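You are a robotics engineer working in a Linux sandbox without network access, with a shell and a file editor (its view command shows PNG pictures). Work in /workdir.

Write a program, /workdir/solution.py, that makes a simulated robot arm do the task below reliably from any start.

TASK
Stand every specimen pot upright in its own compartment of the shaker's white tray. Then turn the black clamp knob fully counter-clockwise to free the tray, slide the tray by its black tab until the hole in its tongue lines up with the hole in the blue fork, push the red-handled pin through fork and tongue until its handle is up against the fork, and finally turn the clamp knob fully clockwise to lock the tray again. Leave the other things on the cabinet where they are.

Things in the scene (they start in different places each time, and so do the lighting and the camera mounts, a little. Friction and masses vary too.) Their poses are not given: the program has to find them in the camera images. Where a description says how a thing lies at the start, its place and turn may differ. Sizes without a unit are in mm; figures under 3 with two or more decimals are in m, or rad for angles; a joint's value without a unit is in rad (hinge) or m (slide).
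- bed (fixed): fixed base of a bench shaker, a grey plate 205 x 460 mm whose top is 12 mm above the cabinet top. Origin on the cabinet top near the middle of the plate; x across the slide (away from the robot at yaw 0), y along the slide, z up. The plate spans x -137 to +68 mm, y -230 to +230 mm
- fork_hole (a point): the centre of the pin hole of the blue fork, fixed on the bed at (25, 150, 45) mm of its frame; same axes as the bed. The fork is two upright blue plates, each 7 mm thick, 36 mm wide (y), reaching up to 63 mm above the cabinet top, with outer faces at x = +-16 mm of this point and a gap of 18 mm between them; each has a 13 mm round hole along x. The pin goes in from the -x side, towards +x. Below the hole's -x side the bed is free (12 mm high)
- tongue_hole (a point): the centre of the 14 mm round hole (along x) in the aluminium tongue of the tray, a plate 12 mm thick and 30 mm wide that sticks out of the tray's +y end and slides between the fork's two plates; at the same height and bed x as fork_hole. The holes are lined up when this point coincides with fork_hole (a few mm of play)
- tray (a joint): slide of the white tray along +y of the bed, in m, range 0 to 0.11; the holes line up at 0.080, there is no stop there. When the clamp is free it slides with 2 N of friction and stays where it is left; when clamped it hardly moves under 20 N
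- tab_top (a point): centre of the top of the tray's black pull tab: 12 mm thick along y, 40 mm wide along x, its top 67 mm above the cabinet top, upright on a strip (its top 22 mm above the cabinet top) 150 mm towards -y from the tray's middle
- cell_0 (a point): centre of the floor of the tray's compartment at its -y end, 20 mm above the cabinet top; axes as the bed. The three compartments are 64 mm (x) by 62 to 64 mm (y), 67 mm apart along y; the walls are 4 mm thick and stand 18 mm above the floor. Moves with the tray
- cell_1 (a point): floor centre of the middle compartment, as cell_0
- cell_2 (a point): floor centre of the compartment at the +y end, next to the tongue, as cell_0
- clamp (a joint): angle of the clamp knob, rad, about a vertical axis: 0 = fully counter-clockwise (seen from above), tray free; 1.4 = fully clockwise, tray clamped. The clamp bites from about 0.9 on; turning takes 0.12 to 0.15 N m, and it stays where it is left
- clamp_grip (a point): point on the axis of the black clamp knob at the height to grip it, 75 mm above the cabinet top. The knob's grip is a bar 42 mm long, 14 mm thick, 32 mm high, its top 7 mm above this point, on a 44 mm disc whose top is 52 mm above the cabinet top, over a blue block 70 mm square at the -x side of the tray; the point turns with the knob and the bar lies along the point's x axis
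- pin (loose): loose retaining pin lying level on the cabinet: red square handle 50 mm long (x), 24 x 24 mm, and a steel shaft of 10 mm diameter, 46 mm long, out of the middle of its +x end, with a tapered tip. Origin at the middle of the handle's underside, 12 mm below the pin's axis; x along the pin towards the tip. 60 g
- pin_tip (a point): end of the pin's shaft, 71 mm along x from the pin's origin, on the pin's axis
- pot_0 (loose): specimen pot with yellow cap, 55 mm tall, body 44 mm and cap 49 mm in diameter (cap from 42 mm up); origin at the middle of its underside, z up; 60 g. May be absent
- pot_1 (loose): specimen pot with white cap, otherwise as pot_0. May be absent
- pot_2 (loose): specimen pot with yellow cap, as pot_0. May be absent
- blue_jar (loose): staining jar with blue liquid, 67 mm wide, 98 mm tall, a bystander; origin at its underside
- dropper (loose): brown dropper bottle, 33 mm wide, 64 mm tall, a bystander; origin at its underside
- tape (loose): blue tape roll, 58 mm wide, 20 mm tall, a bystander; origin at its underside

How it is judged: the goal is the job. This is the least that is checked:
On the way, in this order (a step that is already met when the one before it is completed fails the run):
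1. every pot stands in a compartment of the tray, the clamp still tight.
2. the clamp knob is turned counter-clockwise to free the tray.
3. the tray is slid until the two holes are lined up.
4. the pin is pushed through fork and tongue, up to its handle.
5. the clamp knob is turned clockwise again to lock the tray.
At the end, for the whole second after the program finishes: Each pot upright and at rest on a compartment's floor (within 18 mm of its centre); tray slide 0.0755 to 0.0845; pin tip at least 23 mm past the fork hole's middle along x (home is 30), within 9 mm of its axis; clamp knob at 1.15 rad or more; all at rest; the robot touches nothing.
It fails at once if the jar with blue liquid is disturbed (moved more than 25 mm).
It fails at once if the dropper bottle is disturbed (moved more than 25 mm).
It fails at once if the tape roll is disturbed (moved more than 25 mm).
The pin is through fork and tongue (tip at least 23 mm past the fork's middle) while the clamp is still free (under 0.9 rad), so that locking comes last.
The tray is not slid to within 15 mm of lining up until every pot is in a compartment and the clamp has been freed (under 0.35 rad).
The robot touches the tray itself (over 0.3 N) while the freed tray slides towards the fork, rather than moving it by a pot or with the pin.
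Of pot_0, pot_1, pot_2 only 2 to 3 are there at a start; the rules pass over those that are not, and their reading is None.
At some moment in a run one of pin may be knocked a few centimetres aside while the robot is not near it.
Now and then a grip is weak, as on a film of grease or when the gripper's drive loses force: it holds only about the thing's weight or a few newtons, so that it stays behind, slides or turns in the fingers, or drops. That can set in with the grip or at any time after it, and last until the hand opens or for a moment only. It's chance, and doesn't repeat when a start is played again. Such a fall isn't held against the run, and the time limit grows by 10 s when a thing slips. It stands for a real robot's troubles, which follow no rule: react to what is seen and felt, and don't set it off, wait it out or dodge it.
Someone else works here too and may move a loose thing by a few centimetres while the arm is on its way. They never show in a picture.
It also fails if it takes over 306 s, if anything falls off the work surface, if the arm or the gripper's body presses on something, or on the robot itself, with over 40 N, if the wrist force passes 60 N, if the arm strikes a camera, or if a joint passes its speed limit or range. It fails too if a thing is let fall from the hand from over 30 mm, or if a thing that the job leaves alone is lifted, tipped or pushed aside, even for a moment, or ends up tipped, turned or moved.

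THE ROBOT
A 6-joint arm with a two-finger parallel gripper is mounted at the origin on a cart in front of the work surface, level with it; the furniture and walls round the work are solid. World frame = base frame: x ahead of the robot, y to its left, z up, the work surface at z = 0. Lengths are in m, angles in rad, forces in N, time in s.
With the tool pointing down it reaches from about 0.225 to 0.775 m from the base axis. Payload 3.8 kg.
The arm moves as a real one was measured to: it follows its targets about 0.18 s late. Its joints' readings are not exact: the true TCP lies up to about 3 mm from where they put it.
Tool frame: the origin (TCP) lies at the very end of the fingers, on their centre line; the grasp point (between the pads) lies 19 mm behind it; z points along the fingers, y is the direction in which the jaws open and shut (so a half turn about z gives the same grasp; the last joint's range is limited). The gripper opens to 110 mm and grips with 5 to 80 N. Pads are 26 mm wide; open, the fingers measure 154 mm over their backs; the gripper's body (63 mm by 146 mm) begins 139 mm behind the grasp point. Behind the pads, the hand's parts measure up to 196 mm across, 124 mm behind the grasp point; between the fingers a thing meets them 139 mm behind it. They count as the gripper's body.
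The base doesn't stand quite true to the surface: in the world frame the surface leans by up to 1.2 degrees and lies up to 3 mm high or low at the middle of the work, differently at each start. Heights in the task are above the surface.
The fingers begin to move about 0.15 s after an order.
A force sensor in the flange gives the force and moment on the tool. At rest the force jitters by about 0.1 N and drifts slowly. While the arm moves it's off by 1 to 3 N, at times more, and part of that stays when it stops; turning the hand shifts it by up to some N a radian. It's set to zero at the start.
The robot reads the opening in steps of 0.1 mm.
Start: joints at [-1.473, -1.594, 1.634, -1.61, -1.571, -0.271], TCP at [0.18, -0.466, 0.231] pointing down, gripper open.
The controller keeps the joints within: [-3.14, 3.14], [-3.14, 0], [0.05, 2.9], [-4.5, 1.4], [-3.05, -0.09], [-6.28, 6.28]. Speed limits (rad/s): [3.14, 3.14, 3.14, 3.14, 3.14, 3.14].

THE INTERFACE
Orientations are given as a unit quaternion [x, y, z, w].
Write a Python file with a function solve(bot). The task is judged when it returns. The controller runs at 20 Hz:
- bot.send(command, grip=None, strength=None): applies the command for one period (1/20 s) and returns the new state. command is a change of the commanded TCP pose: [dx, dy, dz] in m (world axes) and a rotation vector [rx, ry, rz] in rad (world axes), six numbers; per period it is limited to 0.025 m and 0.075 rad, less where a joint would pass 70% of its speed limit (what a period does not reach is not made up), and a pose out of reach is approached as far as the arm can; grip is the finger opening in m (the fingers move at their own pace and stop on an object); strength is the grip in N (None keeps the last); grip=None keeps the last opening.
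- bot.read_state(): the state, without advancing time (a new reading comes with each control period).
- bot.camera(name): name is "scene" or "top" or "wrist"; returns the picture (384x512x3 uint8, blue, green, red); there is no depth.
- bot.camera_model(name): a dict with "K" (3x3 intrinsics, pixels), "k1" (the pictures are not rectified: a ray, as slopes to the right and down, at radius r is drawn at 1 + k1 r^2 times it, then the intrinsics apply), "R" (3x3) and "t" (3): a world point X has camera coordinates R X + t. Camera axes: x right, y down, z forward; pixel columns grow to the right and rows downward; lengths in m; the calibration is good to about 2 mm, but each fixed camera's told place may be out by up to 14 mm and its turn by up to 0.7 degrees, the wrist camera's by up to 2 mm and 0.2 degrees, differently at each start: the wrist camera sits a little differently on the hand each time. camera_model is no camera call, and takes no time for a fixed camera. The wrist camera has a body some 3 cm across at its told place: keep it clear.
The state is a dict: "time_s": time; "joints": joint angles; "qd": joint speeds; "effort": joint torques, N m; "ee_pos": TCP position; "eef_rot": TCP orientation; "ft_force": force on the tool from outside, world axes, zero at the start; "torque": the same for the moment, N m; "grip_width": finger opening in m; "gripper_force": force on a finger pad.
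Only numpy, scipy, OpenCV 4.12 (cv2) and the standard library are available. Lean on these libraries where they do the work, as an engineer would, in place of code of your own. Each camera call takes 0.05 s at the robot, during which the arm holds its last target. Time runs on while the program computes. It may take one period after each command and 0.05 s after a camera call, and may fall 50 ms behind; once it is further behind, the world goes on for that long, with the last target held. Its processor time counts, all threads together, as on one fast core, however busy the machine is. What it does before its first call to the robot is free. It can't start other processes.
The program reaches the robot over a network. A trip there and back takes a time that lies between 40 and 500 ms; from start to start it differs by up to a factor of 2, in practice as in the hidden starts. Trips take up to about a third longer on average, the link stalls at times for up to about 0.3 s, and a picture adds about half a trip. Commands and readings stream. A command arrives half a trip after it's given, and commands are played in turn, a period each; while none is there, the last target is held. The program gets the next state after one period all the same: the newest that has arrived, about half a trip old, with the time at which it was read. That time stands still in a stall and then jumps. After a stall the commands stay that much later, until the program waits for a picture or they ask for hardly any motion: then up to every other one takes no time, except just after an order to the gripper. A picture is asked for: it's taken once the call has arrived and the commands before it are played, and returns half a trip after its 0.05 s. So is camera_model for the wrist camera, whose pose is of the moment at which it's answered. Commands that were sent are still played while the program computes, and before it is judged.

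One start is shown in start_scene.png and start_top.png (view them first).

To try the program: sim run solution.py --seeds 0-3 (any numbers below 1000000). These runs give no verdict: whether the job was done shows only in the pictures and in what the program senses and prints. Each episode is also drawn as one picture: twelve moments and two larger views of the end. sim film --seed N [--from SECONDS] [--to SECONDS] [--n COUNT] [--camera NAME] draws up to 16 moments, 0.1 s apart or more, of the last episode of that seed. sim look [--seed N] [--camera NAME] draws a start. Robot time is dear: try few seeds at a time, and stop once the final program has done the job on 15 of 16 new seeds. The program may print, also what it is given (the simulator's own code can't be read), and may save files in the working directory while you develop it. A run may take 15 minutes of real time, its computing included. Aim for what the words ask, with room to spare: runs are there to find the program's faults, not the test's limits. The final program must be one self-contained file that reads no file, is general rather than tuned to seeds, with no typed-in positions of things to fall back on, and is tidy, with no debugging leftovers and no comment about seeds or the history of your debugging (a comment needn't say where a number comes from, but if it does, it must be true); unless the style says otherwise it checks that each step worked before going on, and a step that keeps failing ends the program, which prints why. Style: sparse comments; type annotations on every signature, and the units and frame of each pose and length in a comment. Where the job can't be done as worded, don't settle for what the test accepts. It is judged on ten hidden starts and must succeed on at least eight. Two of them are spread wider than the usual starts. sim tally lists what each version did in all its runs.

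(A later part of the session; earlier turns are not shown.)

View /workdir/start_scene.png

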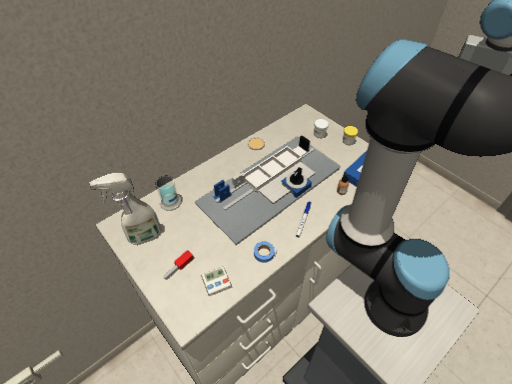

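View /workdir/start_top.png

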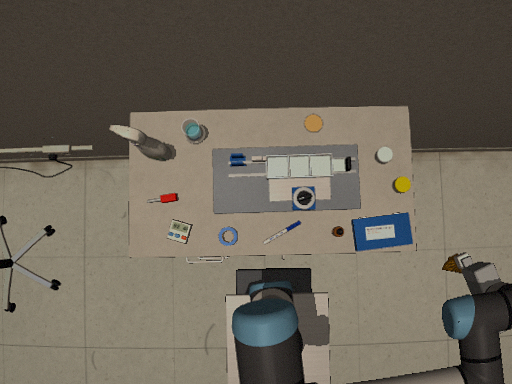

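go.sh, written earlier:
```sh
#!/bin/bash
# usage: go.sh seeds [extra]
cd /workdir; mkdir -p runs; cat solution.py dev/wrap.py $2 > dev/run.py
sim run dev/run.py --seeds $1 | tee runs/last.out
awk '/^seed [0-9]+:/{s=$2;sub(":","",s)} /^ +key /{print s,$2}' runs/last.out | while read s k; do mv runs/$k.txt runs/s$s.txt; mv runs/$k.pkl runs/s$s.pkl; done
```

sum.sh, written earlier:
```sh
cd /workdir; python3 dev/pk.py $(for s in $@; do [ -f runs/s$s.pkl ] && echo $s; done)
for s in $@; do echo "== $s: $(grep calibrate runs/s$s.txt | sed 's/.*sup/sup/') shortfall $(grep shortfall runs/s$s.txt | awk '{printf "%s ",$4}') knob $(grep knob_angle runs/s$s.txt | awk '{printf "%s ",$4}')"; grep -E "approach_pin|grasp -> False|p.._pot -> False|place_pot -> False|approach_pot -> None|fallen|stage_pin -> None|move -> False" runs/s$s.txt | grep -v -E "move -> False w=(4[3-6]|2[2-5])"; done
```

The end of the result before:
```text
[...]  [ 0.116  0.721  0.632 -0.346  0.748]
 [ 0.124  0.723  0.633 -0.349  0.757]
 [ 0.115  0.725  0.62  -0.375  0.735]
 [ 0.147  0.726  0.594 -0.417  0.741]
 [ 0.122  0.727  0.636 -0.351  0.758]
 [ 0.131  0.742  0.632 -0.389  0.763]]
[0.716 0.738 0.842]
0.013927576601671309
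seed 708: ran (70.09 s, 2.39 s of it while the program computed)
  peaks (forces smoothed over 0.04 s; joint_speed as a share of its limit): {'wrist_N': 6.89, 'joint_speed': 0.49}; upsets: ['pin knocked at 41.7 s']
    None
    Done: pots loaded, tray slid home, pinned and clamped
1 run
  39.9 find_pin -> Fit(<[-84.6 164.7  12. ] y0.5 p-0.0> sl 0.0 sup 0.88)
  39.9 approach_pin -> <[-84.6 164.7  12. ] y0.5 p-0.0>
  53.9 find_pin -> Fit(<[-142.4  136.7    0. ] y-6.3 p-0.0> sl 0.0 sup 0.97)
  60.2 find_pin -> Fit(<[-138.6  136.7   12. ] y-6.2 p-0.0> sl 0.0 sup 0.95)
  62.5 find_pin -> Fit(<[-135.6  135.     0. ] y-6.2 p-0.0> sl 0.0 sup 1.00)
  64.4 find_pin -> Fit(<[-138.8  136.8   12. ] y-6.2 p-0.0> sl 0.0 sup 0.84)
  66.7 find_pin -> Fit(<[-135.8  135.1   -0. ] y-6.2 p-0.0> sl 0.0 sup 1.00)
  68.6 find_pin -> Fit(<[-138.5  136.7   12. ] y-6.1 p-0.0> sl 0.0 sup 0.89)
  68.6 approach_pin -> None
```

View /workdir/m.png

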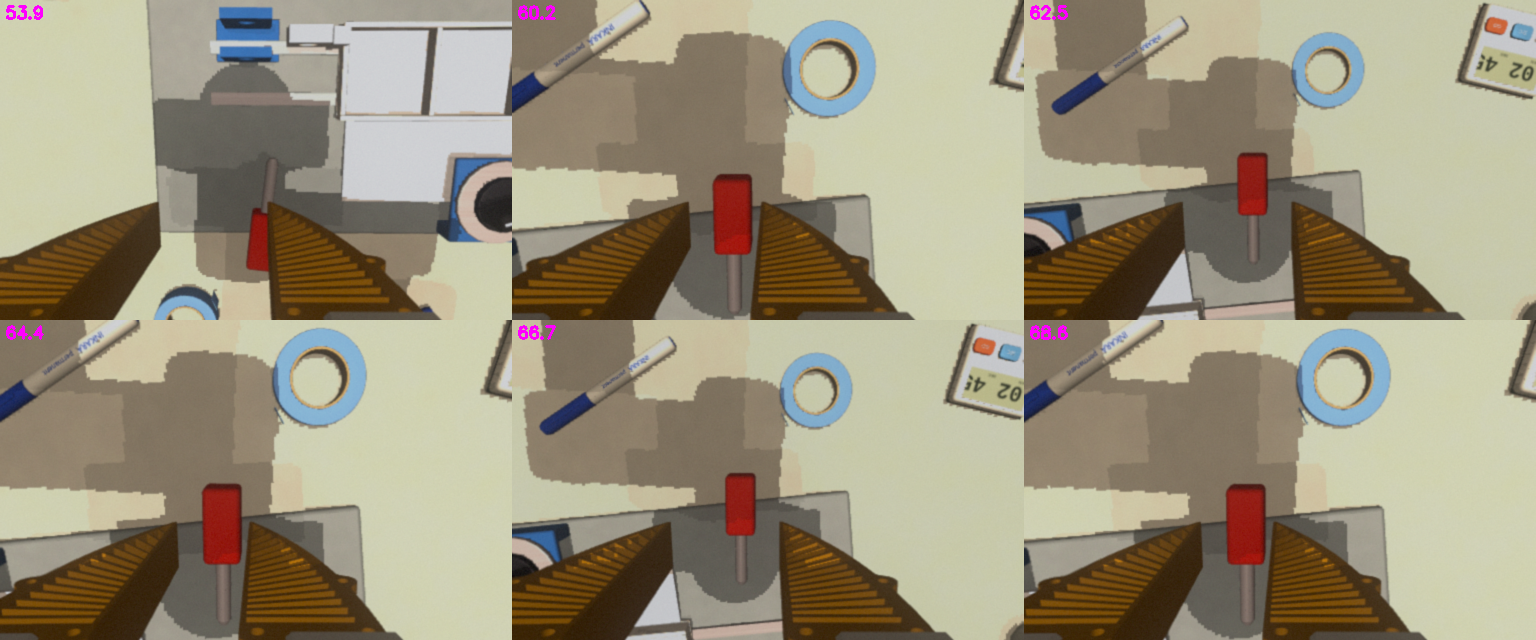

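```bash
cd /workdir && python3 - <<'E'
import sys;sys.path.insert(0,'dev')
from ed import *
rep("np.linalg.norm(apply(pin, PIN_TIP) - apply(fit.pose, PIN_TIP)) < 0.008","np.linalg.norm((apply(pin, PIN_TIP) - apply(fit.pose, PIN_TIP))[:2]) < 0.008")
rep("BED_TOP * inside(PLATE, pin[:3, 3])\n","BED_TOP * inside(PLATE, pin[:3, 3], 0.004)\n")
rep('''def hand_pose(position: Vector, yaw: float) -> Array:
    """TCP pose, pointing down. The wrist camera is on the side opposite to `yaw`."""
    return flat_pose(position, yaw) @ pose_of((0, 0, 0), (np.pi, 0, 0))
''','''def hand_pose(position: Vector, yaw: float, lean: float = 0.0) -> Array:
    """TCP pose, pointing down. The wrist camera is on the side opposite to `yaw`; the hand leans to that side."""
    return flat_pose(position, yaw) @ pose_of((0, 0, 0), (0, -lean, 0)) @ pose_of((0, 0, 0), (np.pi, 0, 0))
''')
rep('''# x-y outline of the open hand and the wrist camera, tool frame
HAND_CORNERS = MM * np.array([[32, 98, 0], [32, -98, 0], [-32, 98, 0], [-32, -98, 0], [-88, -45, 0]])
''','''# Outermost points of the open hand and the wrist camera, tool frame
HAND_CORNERS = MM * np.c_[[[32, 98], [32, -98], [-32, 98], [-32, -98], [-88, -45]], np.full(5, -143)]
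''')
rep('''    # Pots

''','''    def wall_distance(self, point: Array) -> float:
        return self.wall - apply(self.arm.frame, point)[0]

    # Pots

    def pot_lean(self, pot: Array) -> float:
        """How far the hand leans back at this pot, to keep the wrist off the wall."""
        return float(np.interp(self.wall_distance(pot), (0.025, 0.095), (0.27, 0)))

''')
rep("self.wall_gap(hand_pose(pot, yaw)), 0.025)","self.wall_gap(hand_pose(pot, yaw, self.pot_lean(pot))), 0.025)")
rep('''            if low:
                arm.open(POT_OPENING, wait=False)
                arm.move(hand_pose(pot + (0, 0, 0.085), yaw))
            else:
                arm.travel(hand_pose(pot + (0, 0, 0.15), yaw))
''','''            if low:
                arm.open(POT_OPENING, wait=False)
                arm.move(backed(self.pot_grip(pot, yaw), 0.057))
            else:
                arm.travel(backed(self.pot_grip(pot, yaw), 0.122))
''')
rep("return hand_pose(pot + (0, 0, POT_HOLD), yaw)\n            for","return self.pot_grip(pot, yaw)\n            for")
rep('''    def cell(self''','''    def pot_grip(self, pot: Array, yaw: float) -> Array:
        return hand_pose(pot + (0, 0, POT_HOLD), yaw, self.pot_lean(pot))

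    def cell(self''')
rep("self.wall_gap(hand_pose(pot, yaw, self.pot_lean(pot)))","self.wall_gap(self.pot_grip(pot, yaw))")
rep("self.place_pot(empty[0])","self.place_pot(empty[0], self.pot_lean(pots[0]))")
rep('''    def place_pot(self, index: int) -> bool:
        """Put the held pot into a compartment; True if it is then seen standing there."""
        arm = self.arm
        seat = hand_pose(self.cell(index) + (0, 0, POT_HOLD), self.crosswise())
''','''    def place_pot(self, index: int, lean: float) -> bool:
        """Put the pot, held with the hand's `lean`, into a compartment; True if it is then seen standing there."""
        arm = self.arm
        seat = hand_pose(self.cell(index) + (0, 0, POT_HOLD), self.crosswise(), lean)
''')
rep("arm.move(shifted(seat, dy=dy, dz=0.13 - POT_HOLD))","arm.move(hand_pose(self.cell(index) + (0, dy, 0.13), yaw_of(seat)))")
rep("tcp[0] -= max(0, apply(arm.frame, tcp)[0] + 0.08 - self.wall)","tcp[0] -= max(0, 0.08 - self.wall_distance(tcp))")
rep("The hand leans away from the spray bottle and the jar, and turns","The hand leans away from the spray bottle, the jar and the wall, and turns")
rep('''        for thing, span in ((self.bottle, (0.09, 0.15)), (self.jar, (0.07, 0.12))):
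''','''        wall = point + (self.wall_distance(point), 0, 0)
        for thing, span in ((self.bottle, (0.09, 0.15)), (self.jar, (0.07, 0.12)), (wall, (0.05, 0.12))):
''')
save()
E
python3 - <<'E'
import sys,pickle
from solution import *
np.set_printoptions(precision=3,suppress=True,linewidth=160)
print(hand_pose((0,0,0),0,.2))
D=pickle.load(open('data/starts.pkl','rb'))+pickle.load(open('data/starts3.pkl','rb'));R=[];T=[]
for f,top,side,bed,tray in D:
    v=top.within(np.linalg.inv(bed));w=find_wall(v,bed);R.append(w)
    if w>.762:
        points=grid(bed[:3,3]+(0.2,0,0),(0.12,0.3),3*MM);print(f,w,np.nanmedian(v.sample(points)[...,2],axis=1)[::3].round())
print(np.sort(R)[[0,1,2,-6,-5,-4,-3,-2,-1]])
E
grep -h find_wall runs/s*.txt | awk '{printf "%s ",$4}'
```

```text
[[ 0.98  -0.     0.199  0.   ]
 [ 0.    -1.    -0.     0.   ]
 [ 0.199  0.    -0.98   0.   ]
 [ 0.     0.     0.     1.   ]]
tops2/t0.042121.pkl 0.7628376940712583 [168. 168. 168. 168. 168. 168. 167. 168. 168. 167. 168. 166.  79.  76.  76.  76.  76.  77.  76.  77.  77.  77.  78.  77.  78.  78.  78.]
tops2/t0.046043.pkl 0.8418027417795665 [ 94.  94.  94.  94.  94.  94.  94. 114. 117. 117. 117. 117. 117. 117. 117. 117. 117. 118. 117. 117. 117. 118. 118. 117. 117. 117. 117.]
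[0.716 0.718 0.719 0.757 0.758 0.759 0.761 0.763 0.842]
0.7345 0.7393 0.7373 0.7357 0.7342 0.7367 0.7351 0.7351 0.7384 0.7376 0.7379 0.7357 0.6785 0.7392 0.7363 0.7384 0.7359 0.7389 0.7354 0.7358 0.7317 0.7373 0.7353 0.7340 0.7345 0.7368 0.7403 0.7362 0.7371 0.7357 0.7351 0.7393
```

```bash
cd /workdir && grep -l "find_wall -> 0.6785" runs/s*.txt; python3 - <<'E'
import sys;sys.path.insert(0,'dev')
from ed import *
s=open('solution.py').read()
a=s.index('def find_wall');b=s.index('# ---------------------------------------------------------------- the arm')
rep(s[a:b],'''def find_wall(view: View, bed: Array) -> float:
    """World x of the cabinet's back, the farthest edge along its whole width; `view` is in the world frame."""
    points = grid(bed[:3, 3] + (0.2, 0, 0), (0.12, 0.3), 3 * MM)
    logs = np.log(view.sample(points) + 12)
    steps = np.nanmedian(np.linalg.norm(logs[4:] - logs[:-4], axis=-1), axis=1)
    crests = (steps > 0.4 * steps.max()) & (steps == maximum_filter1d(steps, 9))
    return float(points[2:-2][crests][-1, 0, 0])


''')
rep("from scipy.optimize","from scipy.ndimage import maximum_filter1d\nfrom scipy.optimize")
save()
E
python3 - <<'E'
import sys,pickle
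from solution import *
np.set_printoptions(precision=3,suppress=True,linewidth=160)
D=pickle.load(open('data/starts.pkl','rb'))+pickle.load(open('data/starts3.pkl','rb'));R=[];S=[]
for f,top,side,bed,tray in D:
    v=top.within(np.linalg.inv(bed));R.append(find_wall(v,bed))
    logs=np.log(v.sample(grid(bed[:3,3]+(0.2,0,0),(0.12,0.3),3*MM))+12);st=np.nanmedian(np.linalg.norm(logs[4:]-logs[:-4],axis=-1),axis=1);S.append((st.max(),np.median(st),R[-1]))
print(np.sort(R)[[0,1,2,-6,-5,-4,-3,-2,-1]]);print(np.array(sorted(S)[:5]))
E
awk 'length>115{print FNR": "length}' solution.py
```

```text
runs/s111.txt
[0.716 0.718 0.72  0.756 0.758 0.759 0.76  0.761 0.763]
[[0.229 0.019 0.747]
 [0.292 0.021 0.738]
 [0.304 0.017 0.743]
 [0.315 0.019 0.731]
 [0.428 0.019 0.746]]
```

```bash
cd /workdir && dev/go.sh 708,715 | grep -v -E "key|printed|drawn"; bash dev/sum.sh 708 715; grep -E "find_wall|find_cap|approach_pot|_pot|jaw|grasp" runs/s715.txt | cut -c1-140 | head -30; sim film --seed 715 --from 44 --to 62 --n 12 --camera scene
```

```text
seed 708: ran (189.31 s, 3.17 s of it while the program computed)
  peaks (forces smoothed over 0.04 s; joint_speed as a share of its limit): {'wrist_N': 17.65, 'joint_speed': 0.48}; upsets: ['pin knocked at 42.6 s']
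    Done: pots loaded, tray slid home, pinned and clamped
seed 715: ran (146.81 s, 2.77 s of it while the program computed)
  peaks (forces smoothed over 0.04 s; joint_speed as a share of its limit): {'wrist_N': 13.12, 'joint_speed': 0.38}; upsets: ['pot_1 was moved 33 mm at 42.6 s']
    Done: pots loaded, tray slid home, pinned and clamped
2 run
708 [(35.7, 12), (60.2, 11), (76.7, 16), (95.5, 16), (121.2, 19), (172.1, 17)]
715 [(34.3, 12), (127.6, 13)]
== 708: sup 0.91) mount [ 0.2  1.4 -0. ] shortfall 0.0004  knob 1.2746 0.0037 -0.0007 1.3979 
  18.2 approach_pin -> <[-135.5  341.4    0. ] y105.5 p-0.0>
  39.7 approach_pin -> <[-84.5 164.7  12. ] y0.4 p-0.0>
 109.5 approach_pin -> <[-138.4  136.6   12. ] y-6.3 p-0.0>
 130.5 approach_pin -> <[-84.  164.7  12. ] y0.1 p-0.0>
 159.2 approach_pin -> <[-84.1 164.7  12. ] y0.2 p-0.0>
 176.3 approach_pin -> <[-15.  148.9  33. ] y1.0 p-1.4>
== 715: sup 0.89) mount [ 0.3  0.6 -0.1] shortfall 0.0005  knob 1.3105 -0.0035 -0.0077 1.4036 
  18.0 approach_pin -> <[-164.3  329.7    0. ] y134.7 p-0.0>
  39.5 approach_pin -> <[-84.3 164.8  12. ] y0.8 p-0.0>
  86.6 approach_pin -> <[-84.4 164.8  12. ] y0.9 p-0.0>
 116.1 approach_pin -> <[-84.4 164.8  12. ] y0.9 p-0.0>
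 133.9 approach_pin -> <[-14.8 150.   33. ] y1.2 p-0.9>
  12.0 find_wall -> 0.7352
  22.3 grasp -> True w=22.9 at <[-162.9  328.3    5. ] y-45.3 p-0.0>
  39.5 find_pots -> [[  24. -336.    0.], [ 140. -244.    0.]]
  39.7 jaw_yaw -> 0.2618
  44.2 find_cap -> [ 174.1 -237.5    0. ]
  44.2 find_cap -> [  26.7 -336.8    0. ]
  44.2 jaw_yaw -> 0.0873
  45.7 find_cap -> [ 174.6 -236.8    0. ]
  45.7 approach_pot -> <[ 174.6 -236.8   28. ] y5.0 p-15.5>
  50.3 grasp -> True w=45.1 at <[ 174.6 -236.8   28. ] y5.0 p-15.5>
  51.8 pick_pot -> True
  59.4 find_cap -> [ -0.5 -60.2  20. ]
  59.4 place_pot -> True
  59.5 jaw_yaw -> -1.5708
  63.5 find_cap -> [  26.9 -339.1    0. ]
  65.0 find_cap -> [  27.2 -339.     0. ]
  65.0 approach_pot -> <[  27.2 -339.    28. ] y-90.0 p-0.0>
  69.6 grasp -> True w=46.0 at <[  27.2 -339.    28. ] y-90.0 p0.0>
  71.0 pick_pot -> True
  78.6 find_cap -> [   0.2 -125.8   20. ]
  78.6 place_pot -> True
  92.7 grasp -> True w=12.6 at <[-100.1  -50.3   58. ] y104.9 p-0.0>
 104.1 grasp -> True w=11.2 at <[   0.  -208.3   44. ] y-180.0 p0.0>
 120.2 grasp -> True w=22.9 at <[-86.4 164.8  17. ] y-179.1 p0.0>
 139.4 grasp -> True w=12.6 at <[-99.8 -49.8  58. ] y-179.5 p0.0>
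picture: /workdir/pics/part_5_715.png
```

View /workdir/pics/part_5_715.png

```bash
cd /workdir && sed -n '/^class Job/,/def recover_pot/p' solution.py
```

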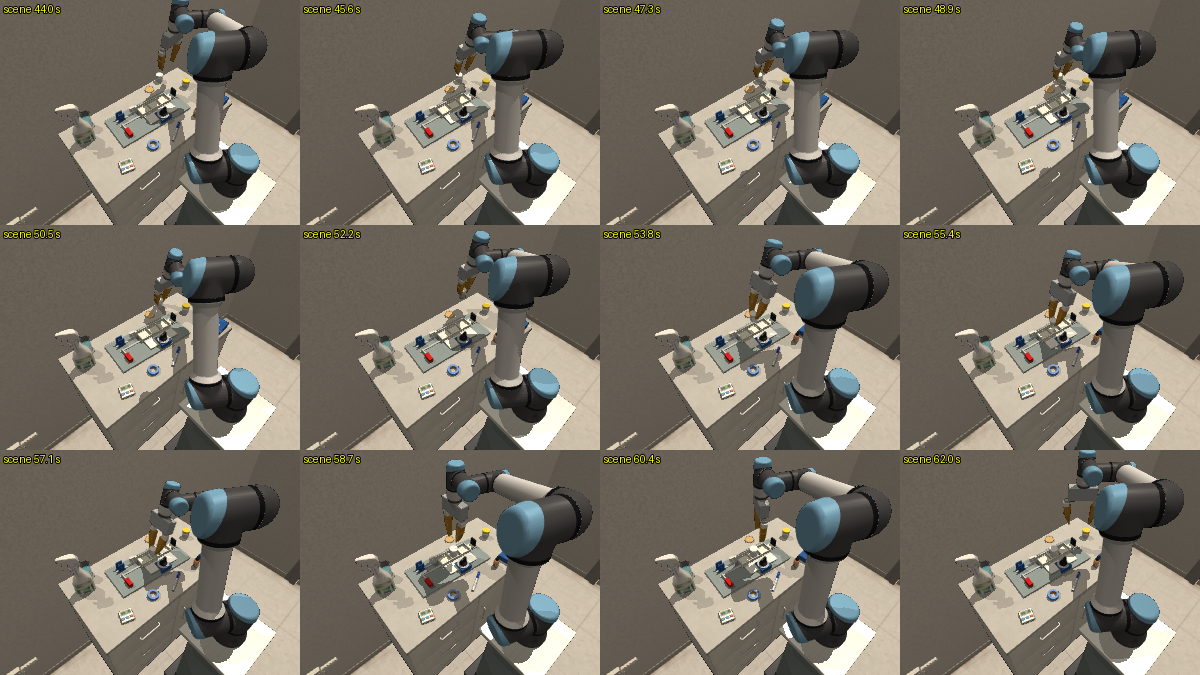

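```text
class Job:
    def __init__(self, bot: Any) -> None:
        self.bot = bot
        self.arm = Arm(bot)
        self.top_lens = bot.camera_model("top")
        self.top_camera = Arm.camera_of(self.top_lens)  # working frame to camera frame
        self.tray = 0.0  # y of the tray's middle
        self.wall = np.inf  # world x
        self.bottle: Array | None = None  # middle of the spray bottle's foot
        self.jar: Array | None = None  # middle of the jar's foot
        self.loaded = False

    def run(self) -> None:
        overview = self.survey()
        # The pin goes onto the bed at once, as a knock could send it off the cabinet or out of reach.
        self.fetch_pin(self.search_pin(overview))
        self.load_pots(overview)
        self.fetch_pin(pose_of(PIN_STAGE))
        self.turn_knob(0.0)
        self.slide_tray()
        self.insert_pin()
        self.turn_knob(CLAMP_TIGHT)

    def overview(self) -> View:
        return make_view(self.bot.camera("top") * self.arm.gains, self.top_lens, self.top_camera)

    def side_view(self) -> View:
        """A picture of the scene camera, in the world frame."""
        lens = self.bot.camera_model("scene")
        return make_view(self.bot.camera("scene"), lens, Arm.camera_of(lens))

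    def survey(self) -> View:
        """Make the bed frame the working frame, and calibrate both cameras on the shaker.

        Returns the top picture of the start.
        """
        arm = self.arm
        top, side = self.overview(), self.side_view()
        bed, score = match_bed(top, (0.5, 0, 0), (0.3, 0.45), np.radians(np.arange(-36, 37, 2)))
        if score < 1.2:
            raise Failure("the shaker is not in the top picture")
        tray = match_tray(top.within(bed))
        fit = fit_edges([top], shaker_outline(tray, False), bed, (0.01, 0.01, 0, 0, 0, 0.03, 0.01), (3, 2, 1.5))
        self.tray, arm.frame, top = tray + fit.slide, fit.pose, top.within(fit.pose)
        self.top_camera, arm.gains = top.camera, white_balance(top, self.tray)

        views = []
        for position, yaw in (((-0.1, -0.09, 0.19), np.pi), ((-0.08, 0.08, 0.17), np.pi),
                              ((0.02, -0.11, 0.17), 0), ((0.02, 0.09, 0.19), 0)):
            arm.move(hand_pose(position, yaw))
            views.append(arm.look())
        fit = calibrate(views[:2], views[2:], self.tray)
        if fit.support < 0.75:
            raise Failure("the wrist pictures don't match the shaker")
        self.tray += fit.slide
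        arm.frame, arm.mount = arm.frame @ fit.pose, fit.mount @ arm.mount
        self.wall = find_wall(top.within(np.linalg.inv(arm.frame)), arm.frame)
        self.bottle, self.jar = find_bottle(side.within(arm.frame)), find_jar(top)
        return replace(top, image=top.image * arm.gains)

    def sight(self, view: View, point: Array) -> tuple[Array, float]:
        """Where a point of the bed lies by this picture, and y of the tray's middle on the bed."""
        fit = fit_edges([view], shaker_outline(self.tray, self.loaded, point), np.eye(4),
                        (0.002, 0.002, 0, 0, 0, 0, 0.003), (5, 3, 2))
        return apply(fit.pose, point), self.tray + fit.slide

    def wall_gap(self, tcp: Array) -> float:
        return self.wall - apply(self.arm.frame @ tcp, HAND_CORNERS)[:, 0].max()

    def wall_distance(self, point: Array) -> float:
        return self.wall - apply(self.arm.frame, point)[0]

    # Pots

    def pot_lean(self, pot: Array) -> float:
        """How far the hand leans back at this pot, to keep the wrist off the wall."""
        return float(np.interp(self.wall_distance(pot), (0.025, 0.095), (0.27, 0)))

    def pot_grip(self, pot: Array, yaw: float) -> Array:
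        return hand_pose(pot + (0, 0, POT_HOLD), yaw, self.pot_lean(pot))

    def cell(self, index: int) -> Array:
        return np.array([0, self.tray + (index - 1) * CELL_PITCH, CELL_FLOOR])

    def loose_pots(self, overview: View) -> list[Array]:
        pots = [pot for pot in find_pots(overview) if not inside(POTS_BOX, pot - (0, self.tray, 0), 0.01)]
        return sorted(pots, key=np.linalg.norm)

    def load_pots(self, first: View) -> None:
        """`first` is the top picture of the start."""
        overview, pots = first, self.loose_pots(first)
        if len(pots) not in (2, 3):
            raise Failure(f"{len(pots)} pots seen instead of two or three")
        # The far compartment comes first, so that no pot is carried over another.
        empty, seated = list(reversed(range(len(pots)))), []
        for _ in range(len(pots) + TRIES):
            if len(pots) < len(empty):
                self.recover_pot(find_newcomers(first, overview, seated + pots, self.arm.last_held),
                                 seated + pots)
            elif (grip := self.approach_pot(pots, find_clutter(overview))) is None:
                self.recover_pot(pots[:1], seated + pots[1:])
            elif self.pick_pot(grip) and self.place_pot(empty[0], self.pot_lean(pots[0])):
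                seated.append(self.cell(empty.pop(0)))
                pots.pop(0)
                if not empty:
                    self.loaded = True
                    return
                continue
            # With the arm back at its start, a top picture differs from the first only in what has moved.
            self.arm.travel(np.linalg.inv(self.arm.frame) @ self.arm.start, 0.15)
            overview = self.overview()
            pots = self.loose_pots(overview)
        raise Failure("not every pot could be stood in a compartment")

    def crosswise(self) -> float:
        """The nearer hand yaw at which the jaws work across the tray."""
        return np.copysign(np.pi / 2, wrap(yaw_of(self.arm.pose), LOWEST_YAW))

    def jaw_yaw(self, pot: Array, others: list[Array], clutter: Array) -> float:
        """The hand's yaw that leaves most room round the fingers and keeps it off the wall."""
        tab = top_edges(TAB, 4 * MM)[:, :3] + (0, self.tray, 0)
        obstacles = np.vstack([clutter, tab, KNOB + circle(0.035, 24)]
                              + [other + circle(CAP_RADIUS, 24) for other in others])

        def room(yaw: float) -> float:
            local = np.abs(apply(np.linalg.inv(flat_pose(pot, yaw)), obstacles))
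            beside = np.abs(local[:, :2] - (0, POT_OPENING / 2 + 0.004)) - (0.013, 0.012)
            fingers = np.linalg.norm(np.maximum(beside, 0), axis=1).min()
            return min(fingers, self.wall_gap(self.pot_grip(pot, yaw)), 0.025) + 0.002 * abs(yaw)

        return max(np.radians(np.arange(-90, 91, 5)), key=room)

    def approach_pot(self, pots: list[Array], clutter: Array) -> Array | None:
        """Hover over the first pot until two pictures agree on its place; the TCP pose to grip it.

        The places in `pots` are updated with what is seen on the way.
        """
        arm = self.arm
        arm.open(0.11, wait=False)
        pot, yaw, low = pots[0], self.jaw_yaw(pots[0], pots[1:], clutter), False
        for _ in range(6):
            if low:
                arm.open(POT_OPENING, wait=False)
                arm.move(backed(self.pot_grip(pot, yaw), 0.057))
            else:
                arm.travel(backed(self.pot_grip(pot, yaw), 0.122))
            view = arm.look()
            seen = find_cap(view, pot, 0.06, pots[1:])
            if seen is None:
                if not low:
                    return None
                low = False
                continue
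            moved = np.linalg.norm(seen - pot) > 0.007
            pot = pots[0] = seen
            if low and not moved:
                return self.pot_grip(pot, yaw)
            for index in range(1, len(pots)):
                other = find_cap(view, pots[index], 0.05, pots[:index] + pots[index + 1:], least=0.75)
                if other is not None and np.linalg.norm(other - pots[index]) > 0.007:
                    pots[index], moved = other, True
            if moved:
                yaw = self.jaw_yaw(pot, pots[1:], clutter)
            low = True
        return None

    def pick_pot(self, grip: Array) -> bool:
        arm = self.arm
        if (arm.reach(grip, 0.032) and arm.take(2 * CAP_RADIUS, POT_OPENING)
                and arm.lift(CARRY_HEIGHT + POT_HOLD, 2 * CAP_RADIUS)):
            return True
        arm.open(POT_OPENING)
        return False

    def place_pot(self, index: int, lean: float) -> bool:
        """Put the pot, held with the hand's `lean`, into a compartment; True if it is then seen standing there."""
        arm = self.arm
        seat = hand_pose(self.cell(index) + (0, 0, POT_HOLD), self.crosswise(), lean)
        arm.move(shifted(seat, dz=CARRY_HEIGHT - CELL_FLOOR), speed=0.22)
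        if arm.empty():
            return False
        arm.set_down(seat)
        arm.open(0.062)
        # A white cap is faint on the tray; from a second place the hand's shadow falls differently.
        for dy in (0, -0.05):
            arm.move(hand_pose(self.cell(index) + (0, dy, 0.13), yaw_of(seat)))
            arm.open(0.08)
            if find_cap(arm.look(), self.cell(index), 0.013) is not None:
                return True
        return False

    def recover_pot(self, places: list[Array], standing: list[Array]) -> None:
```

```bash
cd /workdir && md5sum solution.py; sim run solution.py --seeds 800-807 | grep -v -E "printed|drawn"
```

```text
67f3a0fba0760e266917d0504dc956f9  solution.py
seed 800: ran (196.09 s, 2.46 s of it while the program computed)
  peaks (forces smoothed over 0.04 s; joint_speed as a share of its limit): {'wrist_N': 17.67, 'joint_speed': 0.5}; upsets: ['pot_0 was moved 15 mm at 44.8 s', 'pin knocked at 46.6 s']
    Done: pots loaded, tray slid home, pinned and clamped
seed 801: ran (170.47 s, 2.47 s of it while the program computed)
  peaks (forces smoothed over 0.04 s; joint_speed as a share of its limit): {'wrist_N': 15.28, 'joint_speed': 0.46}; upsets: ['pin knocked at 42.7 s']
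    Done: pots loaded, tray slid home, pinned and clamped
seed 802: ran (170.65 s, 2.24 s of it while the program computed)
  peaks (forces smoothed over 0.04 s; joint_speed as a share of its limit): {'wrist_N': 14.95, 'joint_speed': 0.35}; upsets: ['pin knocked at 41.7 s']
    Done: pots loaded, tray slid home, pinned and clamped
seed 803: ran (155.23 s, 2.32 s of it while the program computed)
  peaks (forces smoothed over 0.04 s; joint_speed as a share of its limit): {'wrist_N': 22.98, 'joint_speed': 0.36}; upsets: ['pin knocked at 11.3 s', 'pot_0 was moved 28 mm at 50.5 s']
    Done: pots loaded, tray slid home, pinned and clamped
seed 804: ran (171.69 s, 2.52 s of it while the program computed)
  peaks (forces smoothed over 0.04 s; joint_speed as a share of its limit): {'wrist_N': 15.68, 'joint_speed': 0.39}; upsets: ['pot_0 was moved 20 mm at 2.5 s', 'pin knocked at 42.3 s']
    Done: pots loaded, tray slid home, pinned and clamped
seed 805: ran (184.84 s, 2.27 s of it while the program computed)
  peaks (forces smoothed over 0.04 s; joint_speed as a share of its limit): {'wrist_N': 16.69, 'joint_speed': 0.5}; upsets: ['pin knocked at 40.4 s']
    Done: pots loaded, tray slid home, pinned and clamped
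seed 806: ran (168.14 s, 2.53 s of it while the program computed)
  peaks (forces smoothed over 0.04 s; joint_speed as a share of its limit): {'wrist_N': 15.36, 'joint_speed': 0.5}
    Done: pots loaded, tray slid home, pinned and clamped
seed 807: ran (156.97 s, 2.58 s of it while the program computed)
  peaks (forces smoothed over 0.04 s; joint_speed as a share of its limit): {'wrist_N': 15.21, 'joint_speed': 0.46}; upsets: ['pot_0 was moved 32 mm at 52.4 s']
    Done: pots loaded, tray slid home, pinned and clamped
8 run
```

```bash
cd /workdir && sim run solution.py --seeds 808-815 | grep -v -E "printed|drawn"; sim tally | tail -3; python3 - <<'E'
import cv2,glob,os,numpy as np
T=[];W=[]
for s in range(800,816):
    im=cv2.imread(max(glob.glob(f'pics/film_*_{s}.png'),key=os.path.getmtime))
    a=cv2.resize(im[810:950,800:1020],(396,252),interpolation=cv2.INTER_CUBIC);b=cv2.resize(im[675:1125,0:400],(224,252))
    t=np.hstack([a,b]);cv2.putText(t,str(s),(4,20),0,.7,(255,0,255),2);T.append(t)
T+=[T[0]*0]*2
cv2.imwrite('m.png',np.vstack([np.hstack(T[i:i+3]) for i in range(0,18,3)]))
E
```

View /workdir/m.png

```text
seed 808: ran (183.27 s, 2.27 s of it while the program computed)
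  peaks (forces smoothed over 0.04 s; joint_speed as a share of its limit): {'wrist_N': 13.8, 'joint_speed': 0.34}; upsets: ['pot_0 was moved 28 mm at 2.1 s', 'pin knocked at 44.9 s']
    Done: pots loaded, tray slid home, pinned and clamped
seed 809: ran (189.68 s, 2.18 s of it while the program computed)
  peaks (forces smoothed over 0.04 s; joint_speed as a share of its limit): {'wrist_N': 15.34, 'joint_speed': 0.35}; upsets: ['pin knocked at 42.9 s']
    Done: pots loaded, tray slid home, pinned and clamped
seed 810: ran (147.16 s, 2.35 s of it while the program computed)
  peaks (forces smoothed over 0.04 s; joint_speed as a share of its limit): {'wrist_N': 14.52, 'joint_speed': 0.35}
    Done: pots loaded, tray slid home, pinned and clamped
seed 811: ran (190.43 s, 2.33 s of it while the program computed)
  peaks (forces smoothed over 0.04 s; joint_speed as a share of its limit): {'wrist_N': 15.14, 'joint_speed': 0.51}; upsets: ['pin knocked at 44.5 s']
    Done: pots loaded, tray slid home, pinned and clamped
seed 812: ran (164.62 s, 2.47 s of it while the program computed)
  peaks (forces smoothed over 0.04 s; joint_speed as a share of its limit): {'wrist_N': 16.02, 'joint_speed': 0.45}
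    Done: pots loaded, tray slid home, pinned and clamped
seed 813: ran (165.02 s, 2.31 s of it while the program computed)
  peaks (forces smoothed over 0.04 s; joint_speed as a share of its limit): {'wrist_N': 15.03, 'joint_speed': 0.34}; upsets: ['pin knocked at 41.1 s', 'pot_0 was moved 20 mm at 41.6 s']
    Done: pots loaded, tray slid home, pinned and clamped
seed 814: ran (176.93 s, 2.81 s of it while the program computed)
  peaks (forces smoothed over 0.04 s; joint_speed as a share of its limit): {'wrist_N': 19.46, 'joint_speed': 0.45}; upsets: ['pin knocked at 42.8 s']
    Done: pots loaded, tray slid home, pinned and clamped
seed 815: ran (164.97 s, 2.53 s of it while the program computed)
  peaks (forces smoothed over 0.04 s; joint_speed as a share of its limit): {'wrist_N': 15.93, 'joint_speed': 0.5}
    Done: pots loaded, tray slid home, pinned and clamped
8 run
version 28, dev/run.py: 1 runs, on seeds 708; peak wrist force 7 N, highest fall 0 mm, largest shift of a thing to be left alone 0 mm
version 29, dev/run.py: 2 runs, on seeds 708,715; peak wrist force 18 N, highest fall 1 mm, largest shift of a thing to be left alone 0 mm
version 30, solution.py as it stands: 16 runs, on seeds 800-815; peak wrist force 23 N, highest fall 1 mm, largest shift of a thing to be left alone 0 mm
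```

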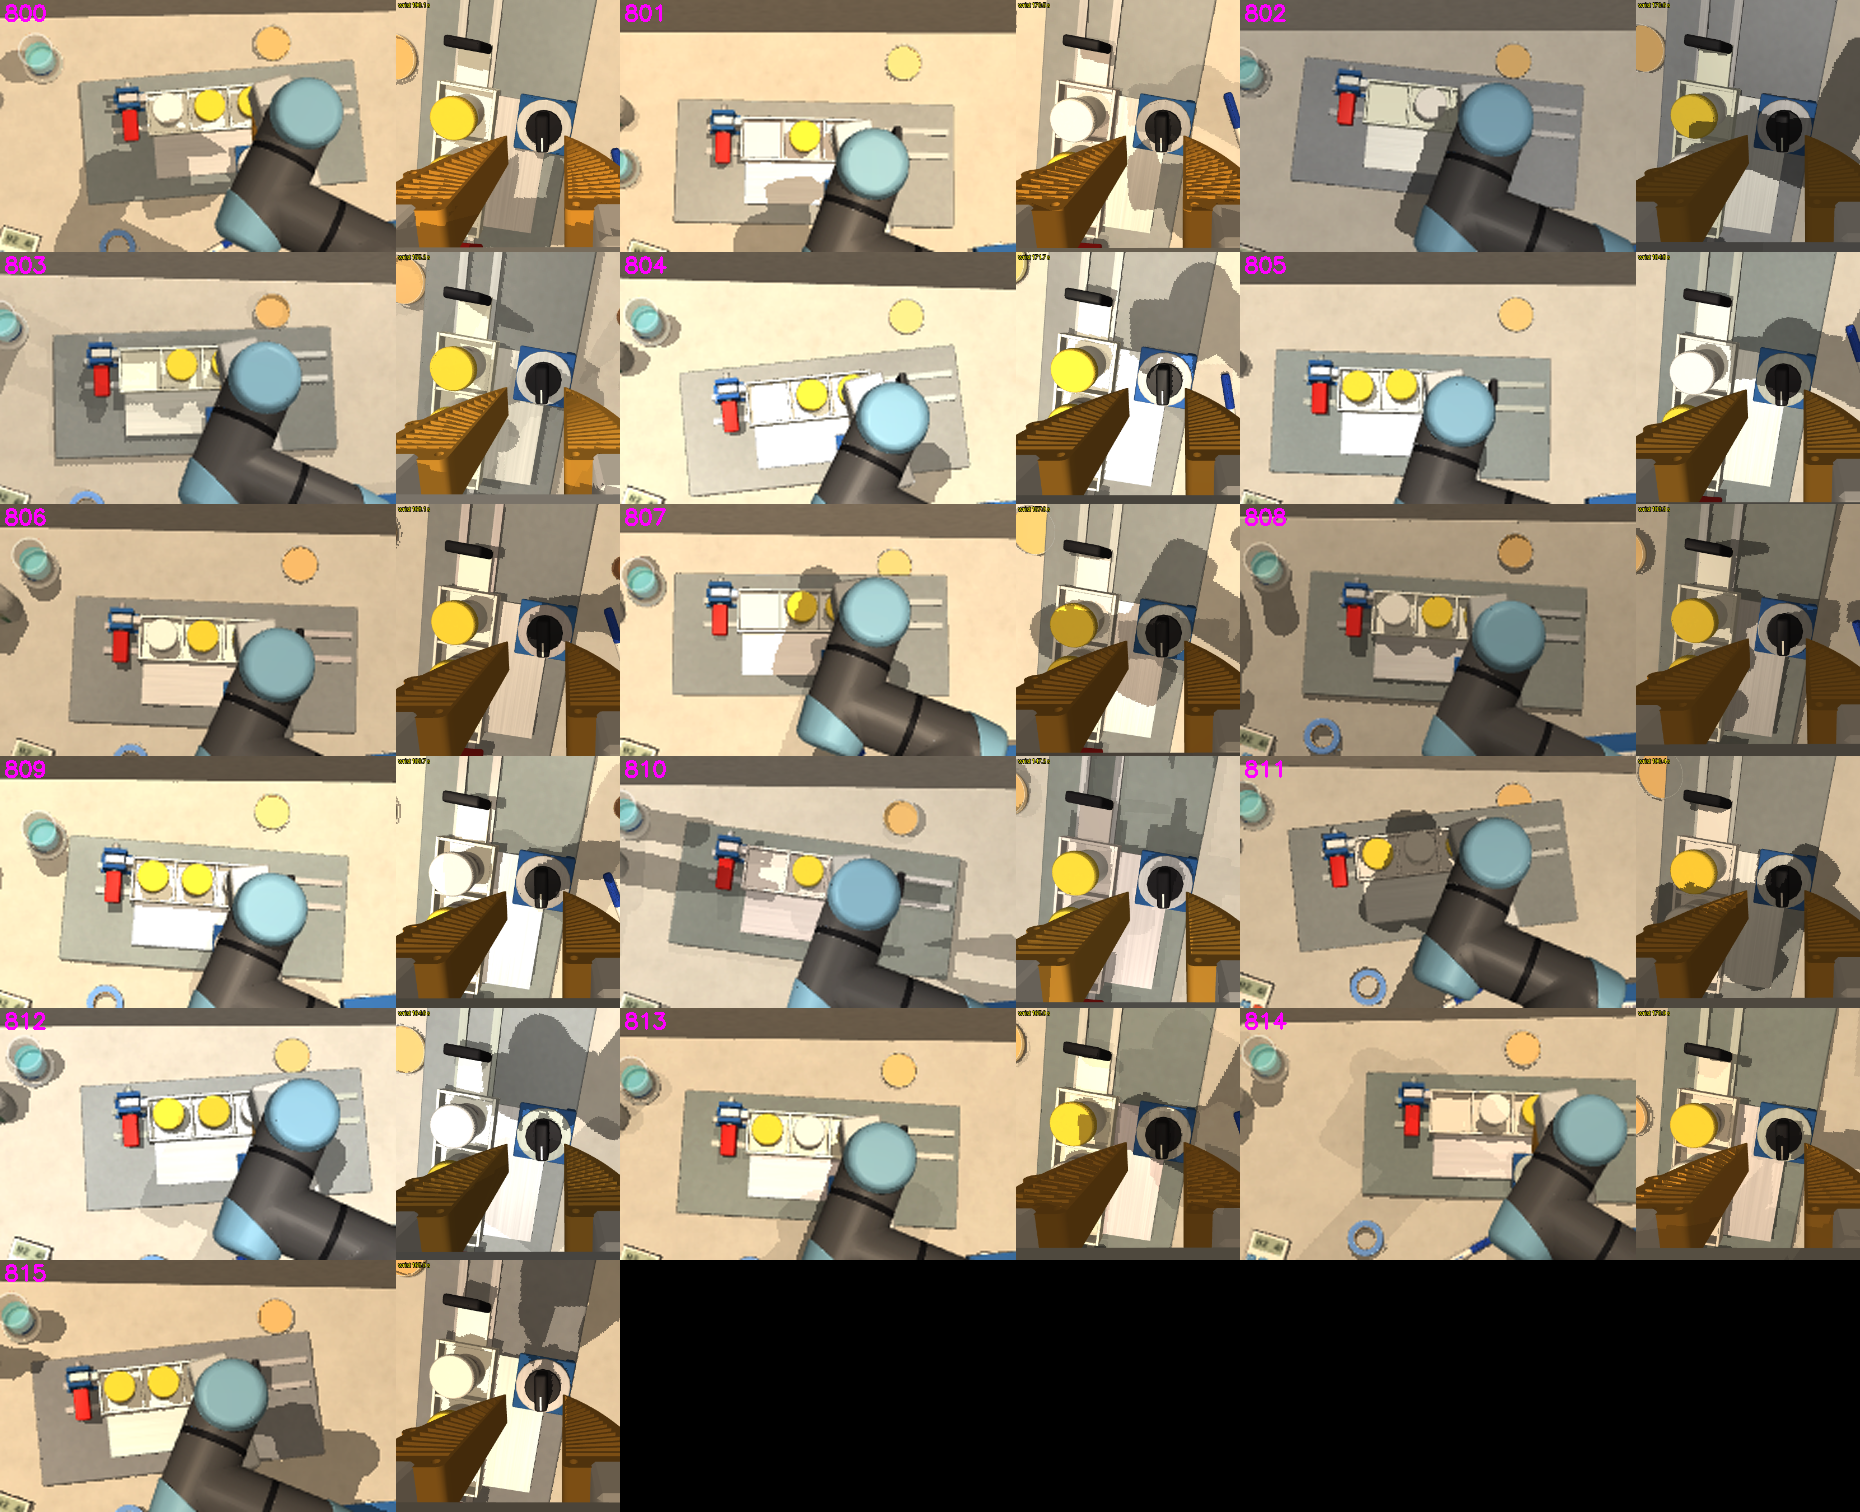

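```bash
cd /workdir && python3 - <<'E'
import cv2,glob,os,numpy as np,ast,re
T=[]
for s in (801,802,803,804,807,810,814):
    im=cv2.imread(max(glob.glob(f'pics/film_*_{s}.png'),key=os.path.getmtime))
    t=np.hstack([cv2.resize(im[50:190,50:240],(380,280)),cv2.resize(im[790:1000,730:1090],(480,280))]);cv2.putText(t,str(s),(4,20),0,.7,(255,0,255),2);T.append(t)
T+=[T[0]*0]
cv2.imwrite('m.png',np.vstack([np.hstack(T[i:i+2]) for i in range(0,8,2)]))
src=open('solution.py').read();t=ast.parse(src);names=set()
for n in ast.walk(t):
    if isinstance(n,(ast.FunctionDef,ast.ClassDef)): names.add(n.name)
    if isinstance(n,ast.FunctionDef) and (n.returns is None or any(a.annotation is None and a.arg!='self' for a in n.args.args)): print('unannotated',n.name)
for n in t.body:
    if isinstance(n,ast.Assign): names|={x.id for x in ast.walk(n.targets[0]) if isinstance(x,ast.Name)}
print([n for n in names if len(re.findall(r'\b'+n+r'\b',src))<2])
E
grep -n -i -E "seed|debug|print\(|pickle| open\(" solution.py; md5sum solution.py; rm -f keep507.png a.png b.png m2.png
```

View /workdir/m.png

```text
['solve']
779:    def open(self, width: float, wait: bool = True) -> None:
1330:        print(f"Stopped: {failure}")
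1332:        print("Done: pots loaded, tray slid home, pinned and clamped")
67f3a0fba0760e266917d0504dc956f9  solution.py
```

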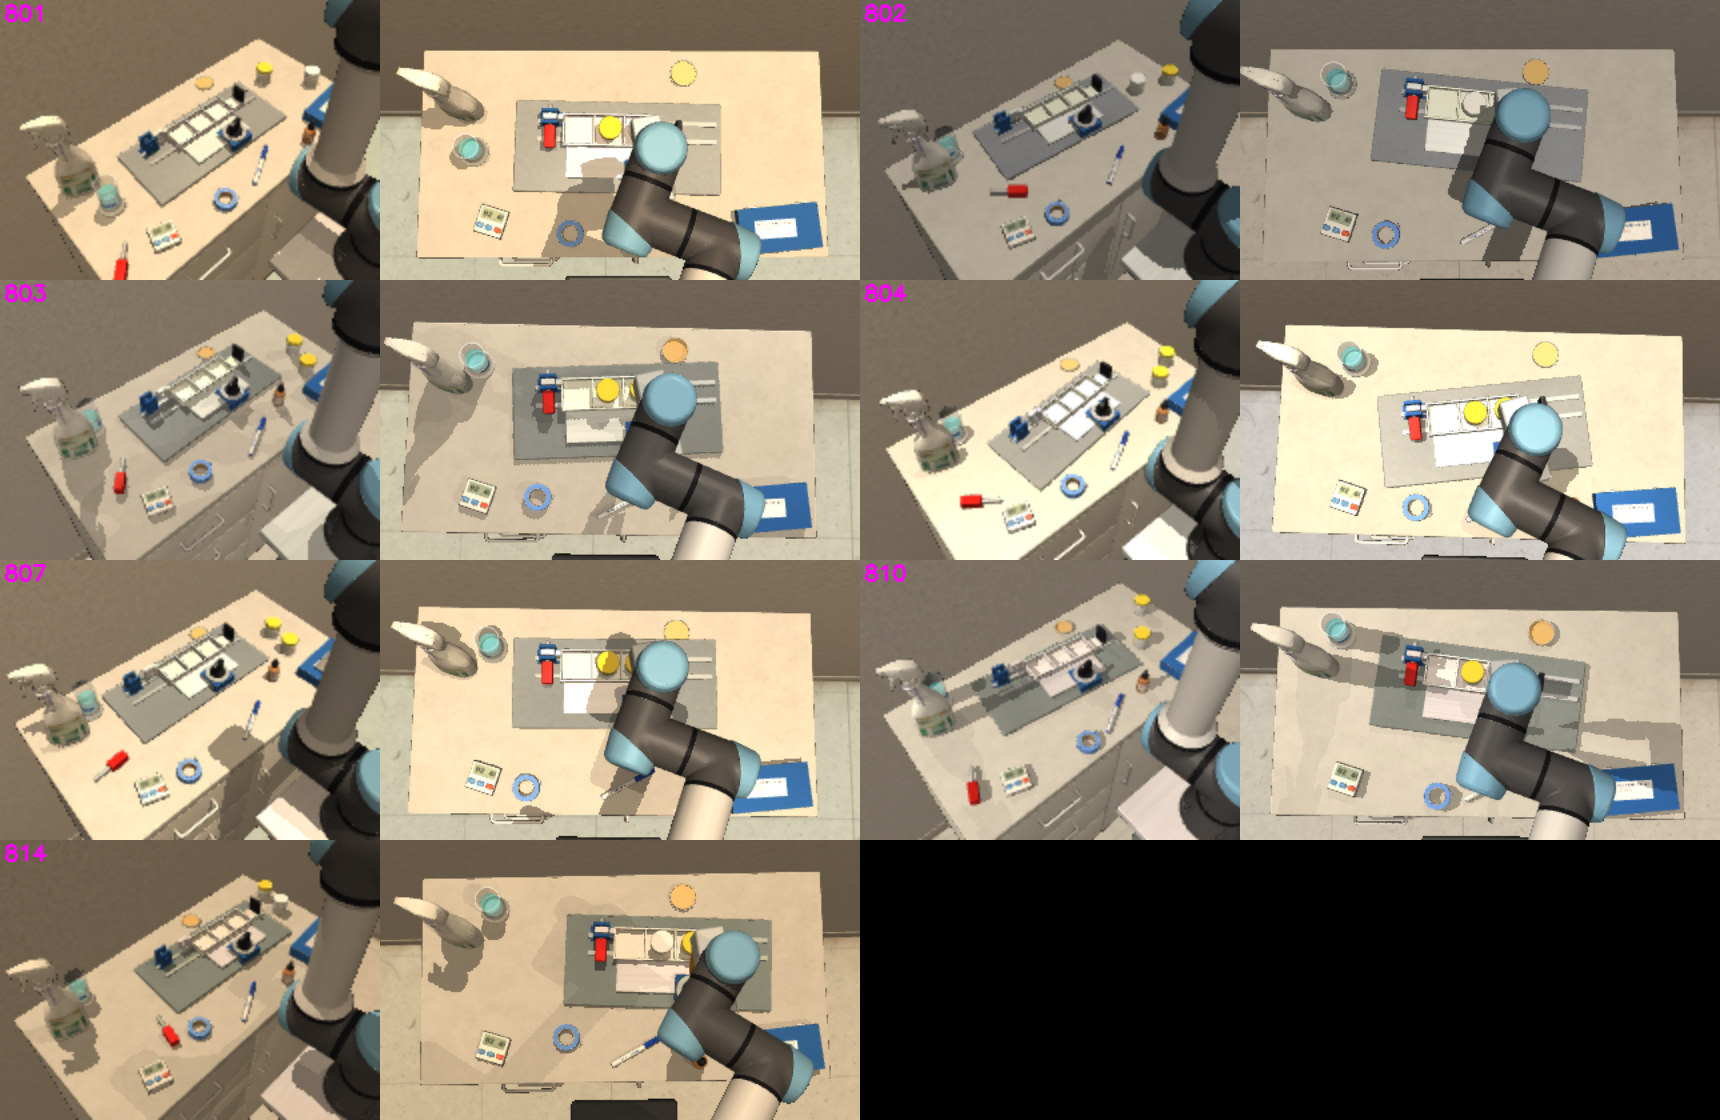

